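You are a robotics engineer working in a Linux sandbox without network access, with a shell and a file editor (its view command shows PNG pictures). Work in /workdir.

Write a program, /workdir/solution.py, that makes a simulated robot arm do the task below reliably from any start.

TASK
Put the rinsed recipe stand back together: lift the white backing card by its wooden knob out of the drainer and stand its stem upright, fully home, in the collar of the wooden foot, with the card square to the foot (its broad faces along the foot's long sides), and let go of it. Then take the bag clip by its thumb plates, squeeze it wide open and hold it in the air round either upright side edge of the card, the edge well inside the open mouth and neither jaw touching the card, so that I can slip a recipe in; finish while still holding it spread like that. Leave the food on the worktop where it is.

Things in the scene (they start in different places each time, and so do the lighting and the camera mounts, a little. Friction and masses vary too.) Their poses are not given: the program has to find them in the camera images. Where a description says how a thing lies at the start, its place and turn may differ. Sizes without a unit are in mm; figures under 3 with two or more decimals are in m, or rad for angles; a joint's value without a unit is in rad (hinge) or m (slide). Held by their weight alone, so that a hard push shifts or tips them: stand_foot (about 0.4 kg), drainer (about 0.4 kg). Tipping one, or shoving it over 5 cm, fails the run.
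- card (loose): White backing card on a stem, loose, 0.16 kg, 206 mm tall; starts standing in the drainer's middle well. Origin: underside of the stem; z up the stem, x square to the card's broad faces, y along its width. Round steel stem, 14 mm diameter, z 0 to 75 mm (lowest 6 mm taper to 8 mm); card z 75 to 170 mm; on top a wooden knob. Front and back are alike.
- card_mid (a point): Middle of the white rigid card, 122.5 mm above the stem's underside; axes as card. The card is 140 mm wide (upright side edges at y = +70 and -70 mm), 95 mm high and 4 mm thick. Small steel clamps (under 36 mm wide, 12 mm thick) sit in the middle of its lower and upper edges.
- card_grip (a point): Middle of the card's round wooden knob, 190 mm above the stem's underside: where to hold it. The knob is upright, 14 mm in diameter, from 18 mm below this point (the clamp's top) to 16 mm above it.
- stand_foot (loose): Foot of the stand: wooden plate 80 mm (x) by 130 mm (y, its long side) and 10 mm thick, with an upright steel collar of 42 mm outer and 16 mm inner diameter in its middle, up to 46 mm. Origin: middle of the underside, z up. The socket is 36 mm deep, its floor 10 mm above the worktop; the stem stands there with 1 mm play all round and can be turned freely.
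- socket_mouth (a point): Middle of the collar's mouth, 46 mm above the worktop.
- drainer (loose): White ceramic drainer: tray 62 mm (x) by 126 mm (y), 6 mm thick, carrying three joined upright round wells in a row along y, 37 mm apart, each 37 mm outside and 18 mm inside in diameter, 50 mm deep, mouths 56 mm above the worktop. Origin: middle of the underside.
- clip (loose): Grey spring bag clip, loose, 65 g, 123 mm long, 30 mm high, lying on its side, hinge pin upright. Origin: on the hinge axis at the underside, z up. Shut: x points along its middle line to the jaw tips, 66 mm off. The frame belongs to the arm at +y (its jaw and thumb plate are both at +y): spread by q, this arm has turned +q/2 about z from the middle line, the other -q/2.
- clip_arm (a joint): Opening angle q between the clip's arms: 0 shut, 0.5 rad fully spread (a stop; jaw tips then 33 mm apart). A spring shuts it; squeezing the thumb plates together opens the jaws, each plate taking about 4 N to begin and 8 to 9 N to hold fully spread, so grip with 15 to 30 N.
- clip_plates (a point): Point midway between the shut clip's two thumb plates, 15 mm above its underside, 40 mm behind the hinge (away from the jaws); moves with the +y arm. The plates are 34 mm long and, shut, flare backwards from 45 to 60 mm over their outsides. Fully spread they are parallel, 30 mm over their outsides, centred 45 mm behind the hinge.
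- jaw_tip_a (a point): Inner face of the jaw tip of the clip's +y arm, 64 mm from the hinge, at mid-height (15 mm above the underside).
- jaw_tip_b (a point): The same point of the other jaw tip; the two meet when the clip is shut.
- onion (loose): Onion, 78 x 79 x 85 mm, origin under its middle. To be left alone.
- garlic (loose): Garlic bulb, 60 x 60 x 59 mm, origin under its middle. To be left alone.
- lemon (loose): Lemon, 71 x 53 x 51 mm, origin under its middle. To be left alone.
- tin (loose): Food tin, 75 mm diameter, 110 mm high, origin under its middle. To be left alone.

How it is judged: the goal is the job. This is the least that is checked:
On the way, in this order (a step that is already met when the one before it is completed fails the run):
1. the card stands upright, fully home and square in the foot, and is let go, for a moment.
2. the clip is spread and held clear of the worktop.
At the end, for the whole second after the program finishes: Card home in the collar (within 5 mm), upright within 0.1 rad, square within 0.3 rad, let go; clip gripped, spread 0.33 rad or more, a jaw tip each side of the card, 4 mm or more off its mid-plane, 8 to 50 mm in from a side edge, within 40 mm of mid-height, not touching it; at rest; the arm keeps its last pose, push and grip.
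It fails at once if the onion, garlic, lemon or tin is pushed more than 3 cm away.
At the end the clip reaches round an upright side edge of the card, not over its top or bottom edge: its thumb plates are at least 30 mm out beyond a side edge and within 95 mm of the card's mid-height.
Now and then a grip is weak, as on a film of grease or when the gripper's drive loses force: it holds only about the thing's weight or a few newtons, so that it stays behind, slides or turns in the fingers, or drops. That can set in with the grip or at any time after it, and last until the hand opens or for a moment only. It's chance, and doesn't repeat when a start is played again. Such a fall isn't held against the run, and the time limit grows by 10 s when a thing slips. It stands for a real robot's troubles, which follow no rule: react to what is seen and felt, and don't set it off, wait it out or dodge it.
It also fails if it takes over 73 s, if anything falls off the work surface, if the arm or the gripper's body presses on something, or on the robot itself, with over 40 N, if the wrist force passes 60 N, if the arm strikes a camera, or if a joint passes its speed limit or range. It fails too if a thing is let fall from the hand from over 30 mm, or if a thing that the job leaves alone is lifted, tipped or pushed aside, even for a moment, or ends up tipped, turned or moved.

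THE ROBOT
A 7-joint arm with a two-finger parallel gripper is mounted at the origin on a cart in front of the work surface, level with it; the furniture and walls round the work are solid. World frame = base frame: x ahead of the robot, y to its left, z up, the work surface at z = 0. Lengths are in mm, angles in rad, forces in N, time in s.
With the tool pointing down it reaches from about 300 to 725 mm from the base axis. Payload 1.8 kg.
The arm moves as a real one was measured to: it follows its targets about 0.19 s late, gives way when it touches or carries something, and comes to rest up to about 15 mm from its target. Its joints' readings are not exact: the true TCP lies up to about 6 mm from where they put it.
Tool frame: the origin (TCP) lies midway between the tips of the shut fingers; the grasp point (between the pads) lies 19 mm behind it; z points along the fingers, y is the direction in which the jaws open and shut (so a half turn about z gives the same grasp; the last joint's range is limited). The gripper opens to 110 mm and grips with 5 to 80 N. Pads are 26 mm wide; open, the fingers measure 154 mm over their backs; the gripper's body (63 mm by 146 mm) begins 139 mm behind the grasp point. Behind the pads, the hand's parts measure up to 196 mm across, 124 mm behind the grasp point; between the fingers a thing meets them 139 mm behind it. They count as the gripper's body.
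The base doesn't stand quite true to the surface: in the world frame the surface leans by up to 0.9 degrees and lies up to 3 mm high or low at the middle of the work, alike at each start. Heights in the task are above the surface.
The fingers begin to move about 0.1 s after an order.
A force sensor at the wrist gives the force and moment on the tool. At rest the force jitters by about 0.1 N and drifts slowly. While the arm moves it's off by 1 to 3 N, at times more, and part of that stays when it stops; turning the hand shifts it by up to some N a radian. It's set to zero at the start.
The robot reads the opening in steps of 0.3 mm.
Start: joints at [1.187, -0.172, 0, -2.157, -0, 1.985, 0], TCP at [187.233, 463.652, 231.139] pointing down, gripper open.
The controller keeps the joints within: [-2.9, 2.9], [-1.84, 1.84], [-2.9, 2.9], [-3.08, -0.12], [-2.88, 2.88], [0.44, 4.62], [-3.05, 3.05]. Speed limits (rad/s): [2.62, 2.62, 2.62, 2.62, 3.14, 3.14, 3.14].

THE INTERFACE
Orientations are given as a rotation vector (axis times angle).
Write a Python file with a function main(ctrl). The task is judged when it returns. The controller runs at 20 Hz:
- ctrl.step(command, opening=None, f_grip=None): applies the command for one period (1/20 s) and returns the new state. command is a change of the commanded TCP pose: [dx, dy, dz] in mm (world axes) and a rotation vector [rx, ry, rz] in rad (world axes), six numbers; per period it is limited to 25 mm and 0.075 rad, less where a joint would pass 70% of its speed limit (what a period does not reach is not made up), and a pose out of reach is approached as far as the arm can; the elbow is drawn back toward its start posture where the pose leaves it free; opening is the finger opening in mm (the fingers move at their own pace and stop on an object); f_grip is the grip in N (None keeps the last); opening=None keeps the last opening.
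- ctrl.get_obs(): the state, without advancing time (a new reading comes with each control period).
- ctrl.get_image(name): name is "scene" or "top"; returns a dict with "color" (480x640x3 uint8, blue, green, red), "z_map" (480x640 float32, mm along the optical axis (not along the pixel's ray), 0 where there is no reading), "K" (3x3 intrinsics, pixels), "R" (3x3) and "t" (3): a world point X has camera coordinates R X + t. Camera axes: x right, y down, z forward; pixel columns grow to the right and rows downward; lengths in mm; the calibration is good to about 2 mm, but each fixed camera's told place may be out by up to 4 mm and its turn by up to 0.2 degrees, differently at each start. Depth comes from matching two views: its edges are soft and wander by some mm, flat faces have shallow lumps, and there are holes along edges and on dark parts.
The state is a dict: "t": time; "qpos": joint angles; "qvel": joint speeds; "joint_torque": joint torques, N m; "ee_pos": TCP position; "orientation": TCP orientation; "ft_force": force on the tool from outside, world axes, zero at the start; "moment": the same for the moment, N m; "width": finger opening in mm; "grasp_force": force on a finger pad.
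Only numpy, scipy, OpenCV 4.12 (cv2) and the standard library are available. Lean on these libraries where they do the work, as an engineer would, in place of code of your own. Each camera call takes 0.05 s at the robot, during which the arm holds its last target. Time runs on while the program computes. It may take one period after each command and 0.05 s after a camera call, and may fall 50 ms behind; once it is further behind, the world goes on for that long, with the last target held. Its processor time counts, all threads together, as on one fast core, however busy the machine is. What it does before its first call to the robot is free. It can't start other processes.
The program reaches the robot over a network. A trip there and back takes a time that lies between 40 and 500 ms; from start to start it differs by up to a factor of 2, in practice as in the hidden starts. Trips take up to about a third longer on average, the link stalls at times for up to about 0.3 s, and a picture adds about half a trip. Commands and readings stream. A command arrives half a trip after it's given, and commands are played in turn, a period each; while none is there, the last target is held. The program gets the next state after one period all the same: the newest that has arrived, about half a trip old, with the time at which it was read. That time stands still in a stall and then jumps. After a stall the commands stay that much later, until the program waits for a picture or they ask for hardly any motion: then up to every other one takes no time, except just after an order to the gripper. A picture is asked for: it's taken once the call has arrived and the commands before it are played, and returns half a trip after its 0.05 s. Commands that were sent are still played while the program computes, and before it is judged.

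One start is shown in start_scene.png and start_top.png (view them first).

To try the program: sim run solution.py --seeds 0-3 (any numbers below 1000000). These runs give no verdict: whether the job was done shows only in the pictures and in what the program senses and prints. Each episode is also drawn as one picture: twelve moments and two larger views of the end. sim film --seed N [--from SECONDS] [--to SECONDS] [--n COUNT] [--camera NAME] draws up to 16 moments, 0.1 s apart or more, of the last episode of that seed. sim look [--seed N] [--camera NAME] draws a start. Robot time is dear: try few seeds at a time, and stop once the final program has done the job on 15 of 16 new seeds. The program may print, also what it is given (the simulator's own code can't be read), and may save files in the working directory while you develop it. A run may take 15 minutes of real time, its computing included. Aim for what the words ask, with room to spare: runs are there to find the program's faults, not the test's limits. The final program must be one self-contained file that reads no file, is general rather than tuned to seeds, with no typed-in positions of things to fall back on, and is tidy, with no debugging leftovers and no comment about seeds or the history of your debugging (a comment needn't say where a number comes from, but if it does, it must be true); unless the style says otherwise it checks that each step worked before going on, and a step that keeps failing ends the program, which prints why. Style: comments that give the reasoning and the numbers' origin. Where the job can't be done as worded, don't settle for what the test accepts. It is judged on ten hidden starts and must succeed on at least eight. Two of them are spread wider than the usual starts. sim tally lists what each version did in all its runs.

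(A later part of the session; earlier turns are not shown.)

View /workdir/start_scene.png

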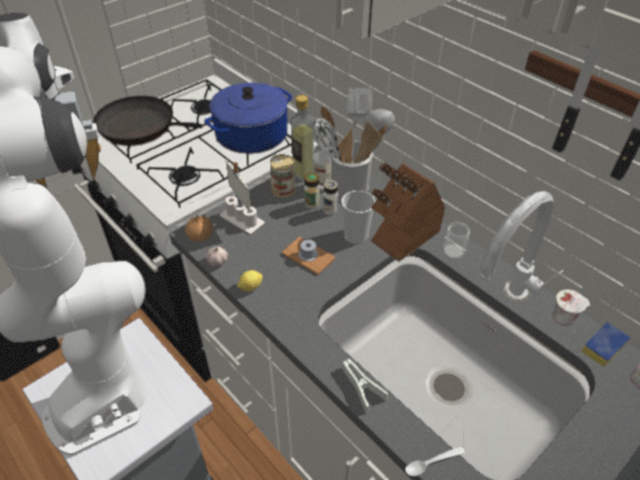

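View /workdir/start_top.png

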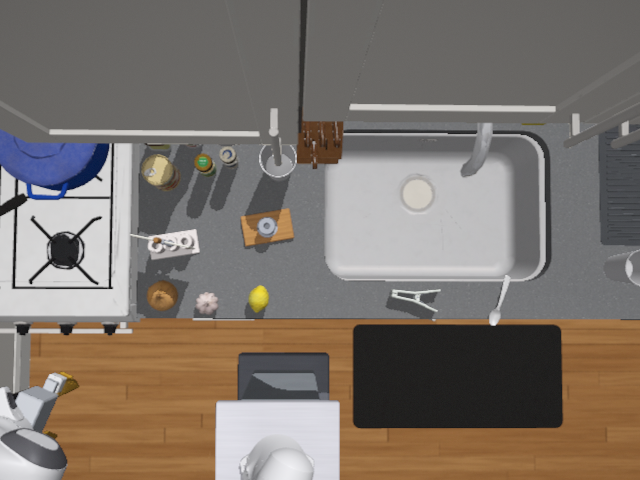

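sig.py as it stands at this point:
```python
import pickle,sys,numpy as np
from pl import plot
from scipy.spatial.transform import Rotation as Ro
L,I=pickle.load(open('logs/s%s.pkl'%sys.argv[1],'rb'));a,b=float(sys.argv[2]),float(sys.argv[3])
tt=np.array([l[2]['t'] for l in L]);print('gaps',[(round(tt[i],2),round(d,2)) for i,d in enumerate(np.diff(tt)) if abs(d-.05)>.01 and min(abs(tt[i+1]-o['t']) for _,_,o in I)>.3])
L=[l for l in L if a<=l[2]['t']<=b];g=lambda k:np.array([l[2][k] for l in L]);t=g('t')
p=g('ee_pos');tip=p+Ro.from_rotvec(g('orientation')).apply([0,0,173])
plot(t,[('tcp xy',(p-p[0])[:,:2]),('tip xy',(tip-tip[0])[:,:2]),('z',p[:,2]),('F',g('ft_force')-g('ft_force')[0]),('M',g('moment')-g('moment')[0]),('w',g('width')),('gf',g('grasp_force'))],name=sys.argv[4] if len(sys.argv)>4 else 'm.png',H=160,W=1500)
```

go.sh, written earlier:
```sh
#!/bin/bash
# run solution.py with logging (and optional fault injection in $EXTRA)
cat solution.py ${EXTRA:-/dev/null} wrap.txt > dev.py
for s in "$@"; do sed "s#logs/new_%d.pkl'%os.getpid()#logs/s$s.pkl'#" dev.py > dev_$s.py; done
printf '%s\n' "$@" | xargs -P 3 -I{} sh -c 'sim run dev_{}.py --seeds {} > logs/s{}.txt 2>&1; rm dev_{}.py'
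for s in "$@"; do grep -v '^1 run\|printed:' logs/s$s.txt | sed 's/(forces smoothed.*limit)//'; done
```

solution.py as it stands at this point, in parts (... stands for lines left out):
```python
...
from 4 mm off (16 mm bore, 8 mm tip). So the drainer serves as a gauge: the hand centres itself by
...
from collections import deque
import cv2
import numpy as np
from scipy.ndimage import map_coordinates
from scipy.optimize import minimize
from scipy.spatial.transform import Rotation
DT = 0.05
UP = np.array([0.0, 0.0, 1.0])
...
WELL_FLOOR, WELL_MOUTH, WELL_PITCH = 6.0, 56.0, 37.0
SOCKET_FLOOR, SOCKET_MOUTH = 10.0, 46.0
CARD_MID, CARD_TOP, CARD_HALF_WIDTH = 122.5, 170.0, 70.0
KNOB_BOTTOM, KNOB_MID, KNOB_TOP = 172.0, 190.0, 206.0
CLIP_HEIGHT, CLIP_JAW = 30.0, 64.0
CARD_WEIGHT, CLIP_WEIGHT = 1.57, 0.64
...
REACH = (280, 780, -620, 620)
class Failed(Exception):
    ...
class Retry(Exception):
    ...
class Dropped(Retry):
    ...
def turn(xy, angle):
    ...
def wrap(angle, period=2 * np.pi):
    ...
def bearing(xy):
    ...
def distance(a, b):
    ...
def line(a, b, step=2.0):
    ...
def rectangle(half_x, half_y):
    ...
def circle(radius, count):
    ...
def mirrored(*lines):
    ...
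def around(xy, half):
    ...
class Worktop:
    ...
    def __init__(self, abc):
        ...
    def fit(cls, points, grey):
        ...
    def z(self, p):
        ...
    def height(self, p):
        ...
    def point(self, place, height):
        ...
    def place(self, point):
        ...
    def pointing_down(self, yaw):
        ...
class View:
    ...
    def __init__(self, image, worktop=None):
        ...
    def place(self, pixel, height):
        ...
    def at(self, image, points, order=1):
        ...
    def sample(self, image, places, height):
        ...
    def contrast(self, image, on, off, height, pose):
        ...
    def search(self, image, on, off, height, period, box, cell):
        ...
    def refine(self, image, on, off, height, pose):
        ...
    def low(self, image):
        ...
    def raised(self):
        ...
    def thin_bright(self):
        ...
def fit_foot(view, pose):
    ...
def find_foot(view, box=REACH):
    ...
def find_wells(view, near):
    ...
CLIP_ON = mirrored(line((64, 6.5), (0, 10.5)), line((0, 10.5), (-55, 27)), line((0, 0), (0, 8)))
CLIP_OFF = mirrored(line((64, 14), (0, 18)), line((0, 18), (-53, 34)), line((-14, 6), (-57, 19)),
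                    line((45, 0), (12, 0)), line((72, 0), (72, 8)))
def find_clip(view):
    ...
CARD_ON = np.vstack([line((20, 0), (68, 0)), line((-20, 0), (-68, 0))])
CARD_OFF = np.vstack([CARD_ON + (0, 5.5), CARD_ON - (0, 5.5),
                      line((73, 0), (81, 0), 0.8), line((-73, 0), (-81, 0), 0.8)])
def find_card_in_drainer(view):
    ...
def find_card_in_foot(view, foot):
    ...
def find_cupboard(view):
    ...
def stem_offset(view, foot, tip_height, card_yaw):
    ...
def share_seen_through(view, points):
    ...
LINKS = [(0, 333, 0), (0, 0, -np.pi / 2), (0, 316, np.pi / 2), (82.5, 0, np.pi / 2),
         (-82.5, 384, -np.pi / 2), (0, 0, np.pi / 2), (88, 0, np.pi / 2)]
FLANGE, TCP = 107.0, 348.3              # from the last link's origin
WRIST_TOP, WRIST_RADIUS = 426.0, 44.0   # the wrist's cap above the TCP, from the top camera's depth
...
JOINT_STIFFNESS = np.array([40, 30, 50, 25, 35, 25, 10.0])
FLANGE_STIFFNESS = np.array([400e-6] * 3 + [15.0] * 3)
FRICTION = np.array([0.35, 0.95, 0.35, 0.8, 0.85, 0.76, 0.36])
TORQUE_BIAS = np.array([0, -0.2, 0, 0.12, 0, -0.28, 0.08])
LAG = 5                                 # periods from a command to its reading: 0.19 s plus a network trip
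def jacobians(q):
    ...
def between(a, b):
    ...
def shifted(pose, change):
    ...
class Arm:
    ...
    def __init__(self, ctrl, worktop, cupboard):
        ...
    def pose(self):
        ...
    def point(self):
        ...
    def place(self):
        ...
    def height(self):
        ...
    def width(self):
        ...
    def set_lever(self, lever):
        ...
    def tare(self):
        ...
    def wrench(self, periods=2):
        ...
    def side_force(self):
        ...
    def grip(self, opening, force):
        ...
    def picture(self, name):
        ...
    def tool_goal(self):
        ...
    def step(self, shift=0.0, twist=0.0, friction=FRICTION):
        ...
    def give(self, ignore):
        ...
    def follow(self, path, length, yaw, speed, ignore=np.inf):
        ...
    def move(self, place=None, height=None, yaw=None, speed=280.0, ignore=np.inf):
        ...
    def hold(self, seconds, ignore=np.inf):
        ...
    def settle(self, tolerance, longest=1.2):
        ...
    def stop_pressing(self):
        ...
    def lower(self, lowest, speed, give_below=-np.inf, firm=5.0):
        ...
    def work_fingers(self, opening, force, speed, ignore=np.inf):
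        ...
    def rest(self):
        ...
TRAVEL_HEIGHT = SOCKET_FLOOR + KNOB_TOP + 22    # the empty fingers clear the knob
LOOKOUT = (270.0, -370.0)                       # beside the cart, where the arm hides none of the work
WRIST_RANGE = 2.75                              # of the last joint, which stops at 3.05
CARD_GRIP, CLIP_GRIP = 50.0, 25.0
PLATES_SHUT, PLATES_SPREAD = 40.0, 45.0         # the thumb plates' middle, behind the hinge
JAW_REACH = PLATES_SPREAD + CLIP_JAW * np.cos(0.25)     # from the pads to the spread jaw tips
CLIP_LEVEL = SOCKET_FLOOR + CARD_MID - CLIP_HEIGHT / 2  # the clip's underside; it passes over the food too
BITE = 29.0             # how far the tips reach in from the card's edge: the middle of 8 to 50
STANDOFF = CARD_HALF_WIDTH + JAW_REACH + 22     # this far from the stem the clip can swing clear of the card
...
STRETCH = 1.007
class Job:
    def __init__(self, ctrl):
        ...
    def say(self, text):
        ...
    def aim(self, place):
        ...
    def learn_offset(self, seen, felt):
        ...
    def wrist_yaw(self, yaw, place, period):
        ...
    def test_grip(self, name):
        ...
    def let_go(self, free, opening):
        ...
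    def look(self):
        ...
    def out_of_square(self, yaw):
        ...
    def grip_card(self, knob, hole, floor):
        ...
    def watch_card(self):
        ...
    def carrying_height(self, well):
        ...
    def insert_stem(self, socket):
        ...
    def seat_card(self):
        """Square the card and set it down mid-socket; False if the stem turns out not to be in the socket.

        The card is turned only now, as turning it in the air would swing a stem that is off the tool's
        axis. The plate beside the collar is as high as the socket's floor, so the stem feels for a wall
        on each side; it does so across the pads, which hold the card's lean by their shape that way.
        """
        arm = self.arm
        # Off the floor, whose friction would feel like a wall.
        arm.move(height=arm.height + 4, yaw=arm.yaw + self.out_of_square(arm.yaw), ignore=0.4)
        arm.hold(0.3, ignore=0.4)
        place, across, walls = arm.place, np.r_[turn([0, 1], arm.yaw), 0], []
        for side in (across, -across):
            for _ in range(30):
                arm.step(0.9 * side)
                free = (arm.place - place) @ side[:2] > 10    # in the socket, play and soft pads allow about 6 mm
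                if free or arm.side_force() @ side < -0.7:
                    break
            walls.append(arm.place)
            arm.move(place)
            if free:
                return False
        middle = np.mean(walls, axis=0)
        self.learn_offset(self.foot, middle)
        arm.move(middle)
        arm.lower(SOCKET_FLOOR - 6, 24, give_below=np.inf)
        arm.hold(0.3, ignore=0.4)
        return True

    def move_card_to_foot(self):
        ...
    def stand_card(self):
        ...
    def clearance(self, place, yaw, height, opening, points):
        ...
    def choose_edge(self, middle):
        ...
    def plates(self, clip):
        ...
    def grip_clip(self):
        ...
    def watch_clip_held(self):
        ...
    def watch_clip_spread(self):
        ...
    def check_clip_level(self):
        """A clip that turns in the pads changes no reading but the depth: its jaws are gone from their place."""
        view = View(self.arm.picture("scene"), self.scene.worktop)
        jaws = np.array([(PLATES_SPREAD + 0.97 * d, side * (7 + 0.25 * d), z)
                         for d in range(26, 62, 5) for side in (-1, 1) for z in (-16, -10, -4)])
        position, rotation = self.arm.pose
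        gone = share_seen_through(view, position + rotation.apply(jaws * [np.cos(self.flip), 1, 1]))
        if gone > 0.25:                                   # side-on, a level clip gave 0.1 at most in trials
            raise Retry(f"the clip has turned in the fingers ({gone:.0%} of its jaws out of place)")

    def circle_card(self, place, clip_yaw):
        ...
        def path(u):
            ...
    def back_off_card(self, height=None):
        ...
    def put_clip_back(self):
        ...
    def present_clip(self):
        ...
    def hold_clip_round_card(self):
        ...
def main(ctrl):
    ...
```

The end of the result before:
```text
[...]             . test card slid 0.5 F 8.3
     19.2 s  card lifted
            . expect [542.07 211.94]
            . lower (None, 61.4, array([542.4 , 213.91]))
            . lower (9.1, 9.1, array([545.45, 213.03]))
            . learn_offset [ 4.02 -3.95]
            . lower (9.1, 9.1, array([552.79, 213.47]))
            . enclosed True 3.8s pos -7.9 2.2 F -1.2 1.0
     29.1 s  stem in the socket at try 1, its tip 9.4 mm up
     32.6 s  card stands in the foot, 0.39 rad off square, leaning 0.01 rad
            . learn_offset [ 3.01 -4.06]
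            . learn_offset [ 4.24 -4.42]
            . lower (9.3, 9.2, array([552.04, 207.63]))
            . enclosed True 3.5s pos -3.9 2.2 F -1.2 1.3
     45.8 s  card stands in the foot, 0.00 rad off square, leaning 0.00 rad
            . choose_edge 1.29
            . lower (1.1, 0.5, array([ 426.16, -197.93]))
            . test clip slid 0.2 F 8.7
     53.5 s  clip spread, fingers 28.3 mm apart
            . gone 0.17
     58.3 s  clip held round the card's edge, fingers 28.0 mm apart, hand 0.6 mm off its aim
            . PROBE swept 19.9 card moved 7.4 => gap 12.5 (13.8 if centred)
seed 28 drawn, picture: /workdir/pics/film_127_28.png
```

```bash
cd /workdir; python3 - <<'E'
s=open('solution.py').read()
def rep(a,b):
    global s
    assert s.count(a)==1,(a,s.count(a));s=s.replace(a,b)
rep('''        # Off the floor, whose friction would feel like a wall.
        arm.move(height=arm.height + 4,''','''        floor = arm.height
        # Off the floor, whose friction would feel like a wall.
        arm.move(height=floor + 4,''')
rep('''        arm.move(middle)
        arm.lower(SOCKET_FLOOR - 6, 24, give_below=np.inf)
        arm.hold(0.3, ignore=0.4)
''','''        # Without pressing: that bends the arm outward, and the card would be let go leaning.
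        arm.move(middle)
        arm.move(height=floor + 0.5)
        arm.hold(0.5, ignore=0.4)
''')
rep("gone > 0.25:                                   # side-on, a level clip gave 0.1 at most in trials","gone > 0.35:                                   # measured: under 0.2 if level, 0.7 if drooping 0.5 rad")
open('solution.py','w').write(s)
E
awk 'length>120' solution.py; EXTRA=probe.txt ./go.sh 0 2003 | grep -v room
```

```text
seed 0: ran (40.12 s, 0.76 s of it while the program computed)
  peaks : {'wrist_N': 11.63, 'joint_speed': 0.42}
            . carrying_height 78.0
            . learn_offset [-3.15  0.55]
            . test card slid 0.4 F 7.6
      9.0 s  card lifted
            . expect [531.03 251.49]
            . lower (None, 62.4, array([531.15, 251.52]))
            . lower (9.3, 9.4, array([532.48, 252.12]))
            . learn_offset [ 1.29 -0.78]
            . enclosed True 3.2s pos -6.1 0.6 F -0.9 0.6
     17.4 s  stem in the socket at try 1, its tip 10.1 mm up
     20.8 s  card stands in the foot, 0.02 rad off square, leaning 0.06 rad
            . choose_edge 1.26
            . lower (-1.2, -1.0, array([ 414.29, -262.82]))
            . test clip slid 0.3 F 9.6
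     28.7 s  clip spread, fingers 28.3 mm apart
            . gone 0.0
     33.9 s  clip held round the card's edge, fingers 28.3 mm apart, hand 0.6 mm off its aim
            . PROBE swept 19.5 card moved 4.3 => gap 15.2 (13.8 if centred)
seed 0 drawn, picture: /workdir/pics/film_129_0.png
seed 2003: ran (39.69 s, 0.72 s of it while the program computed)
  peaks : {'wrist_N': 9.52, 'joint_speed': 0.4}
            . carrying_height 78.0
            . learn_offset [ 3.09 -1.85]
            . test card slid 0.5 F 9.4
      9.6 s  card lifted
            . expect [576.3   -7.84]
            . lower (None, 63.0, array([577.56,  -8.81]))
            . lower (9.8, 9.8, array([578.93,  -8.21]))
            . learn_offset [ 3.51 -1.72]
            . enclosed True 3.4s pos -2.0 2.6 F -1.1 1.2
     18.8 s  stem in the socket at try 1, its tip 10.0 mm up
     21.9 s  card stands in the foot, 0.01 rad off square, leaning 0.00 rad
            . choose_edge 1.88
            . lower (-0.9, -0.7, array([ 414.7, -214.3]))
            . test clip slid 0.3 F 9.0
     29.7 s  clip spread, fingers 27.7 mm apart
            . gone 0.0
     34.1 s  clip held round the card's edge, fingers 27.7 mm apart, hand 0.4 mm off its aim
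            . PROBE swept 20.0 card moved 4.9 => gap 15.2 (13.8 if centred)
seed 2003 drawn, picture: /workdir/pics/film_128_2003.png
```

```bash
cd /workdir; python3 sig.py 0 13 19 m.png; python3 - <<'E'
import pickle,numpy as np
from scipy.spatial.transform import Rotation as Ro
np.set_printoptions(suppress=True,precision=3,linewidth=200)
for s in (0,2003,28,147,26,27,15,1):
    L,I=pickle.load(open('logs/s%s.pkl'%s,'rb'));g=lambda k:np.array([l[2][k] for l in L])
    x=Ro.from_rotvec(g('orientation')).apply([1,0,0]);yaw=np.unwrap(np.arctan2(x[:,1],x[:,0]));z=Ro.from_rotvec(g('orientation')).apply([0,0,1])
    v=np.abs(g('qvel')[:,[1,3,5,6]]).max(1);acc=np.linalg.norm(np.gradient(np.gradient(g('ee_pos'),axis=0),axis=0),axis=1)
    m=(g('grasp_force')<.5)&(g('width')>20)&(v<.1)&(acc<.3)&(g('ee_pos')[:,2]>30)&(abs(z[:,0])<.02)
    M=g('moment')[m];y=yaw[m];y0=yaw[0]
    d=np.exp(1j*y)-np.exp(1j*y0);Mc=M[:,0]+1j*M[:,1];b=(d.conj()@Mc)/(d.conj()@d)
    print(s,'yaw range',np.percentile(y-y0,[0,50,100]),'b',np.round(b,3),'rms before %.3f after %.3f'%(np.sqrt(np.mean(abs(Mc)**2)),np.sqrt(np.mean(abs(Mc-b*d)**2))))
E
```

View /workdir/m.png

```text
gaps [(np.float64(20.56), np.float64(0.62)), (np.float64(26.92), np.float64(0.0)), (np.float64(26.92), np.float64(0.0)), (np.float64(26.92), np.float64(0.0)), (np.float64(26.92), np.float64(0.0)), (np.float64(26.92), np.float64(0.26)), (np.float64(30.12), np.float64(0.02)), (np.float64(30.15), np.float64(0.0)), (np.float64(30.15), np.float64(0.0)), (np.float64(30.15), np.float64(0.0)), (np.float64(30.15), np.float64(0.23))]
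0 yaw range [-0.     0.854  0.855] b (0.08-0.139j) rms before 0.109 after 0.025
2003 yaw range [-0.034 -0.015  0.685] b (0.055+0.015j) rms before 0.030 after 0.027
28 yaw range [0.    0.927 0.93 ] b (0.058+0.012j) rms before 0.048 after 0.024
147 yaw range [-0.     0.155  0.413] b (0.039-0.06j) rms before 0.030 after 0.027
26 yaw range [0.    0.598 0.601] b (0.045-0.002j) rms before 0.037 after 0.027
27 yaw range [-0.     0.554  0.619] b (-0.044-0.001j) rms before 0.033 after 0.023
15 yaw range [-0.     0.403  0.405] b (0.037+0.028j) rms before 0.029 after 0.024
1 yaw range [-2.998 -2.115  1.053] b (0.035+0.033j) rms before 0.076 after 0.025
```

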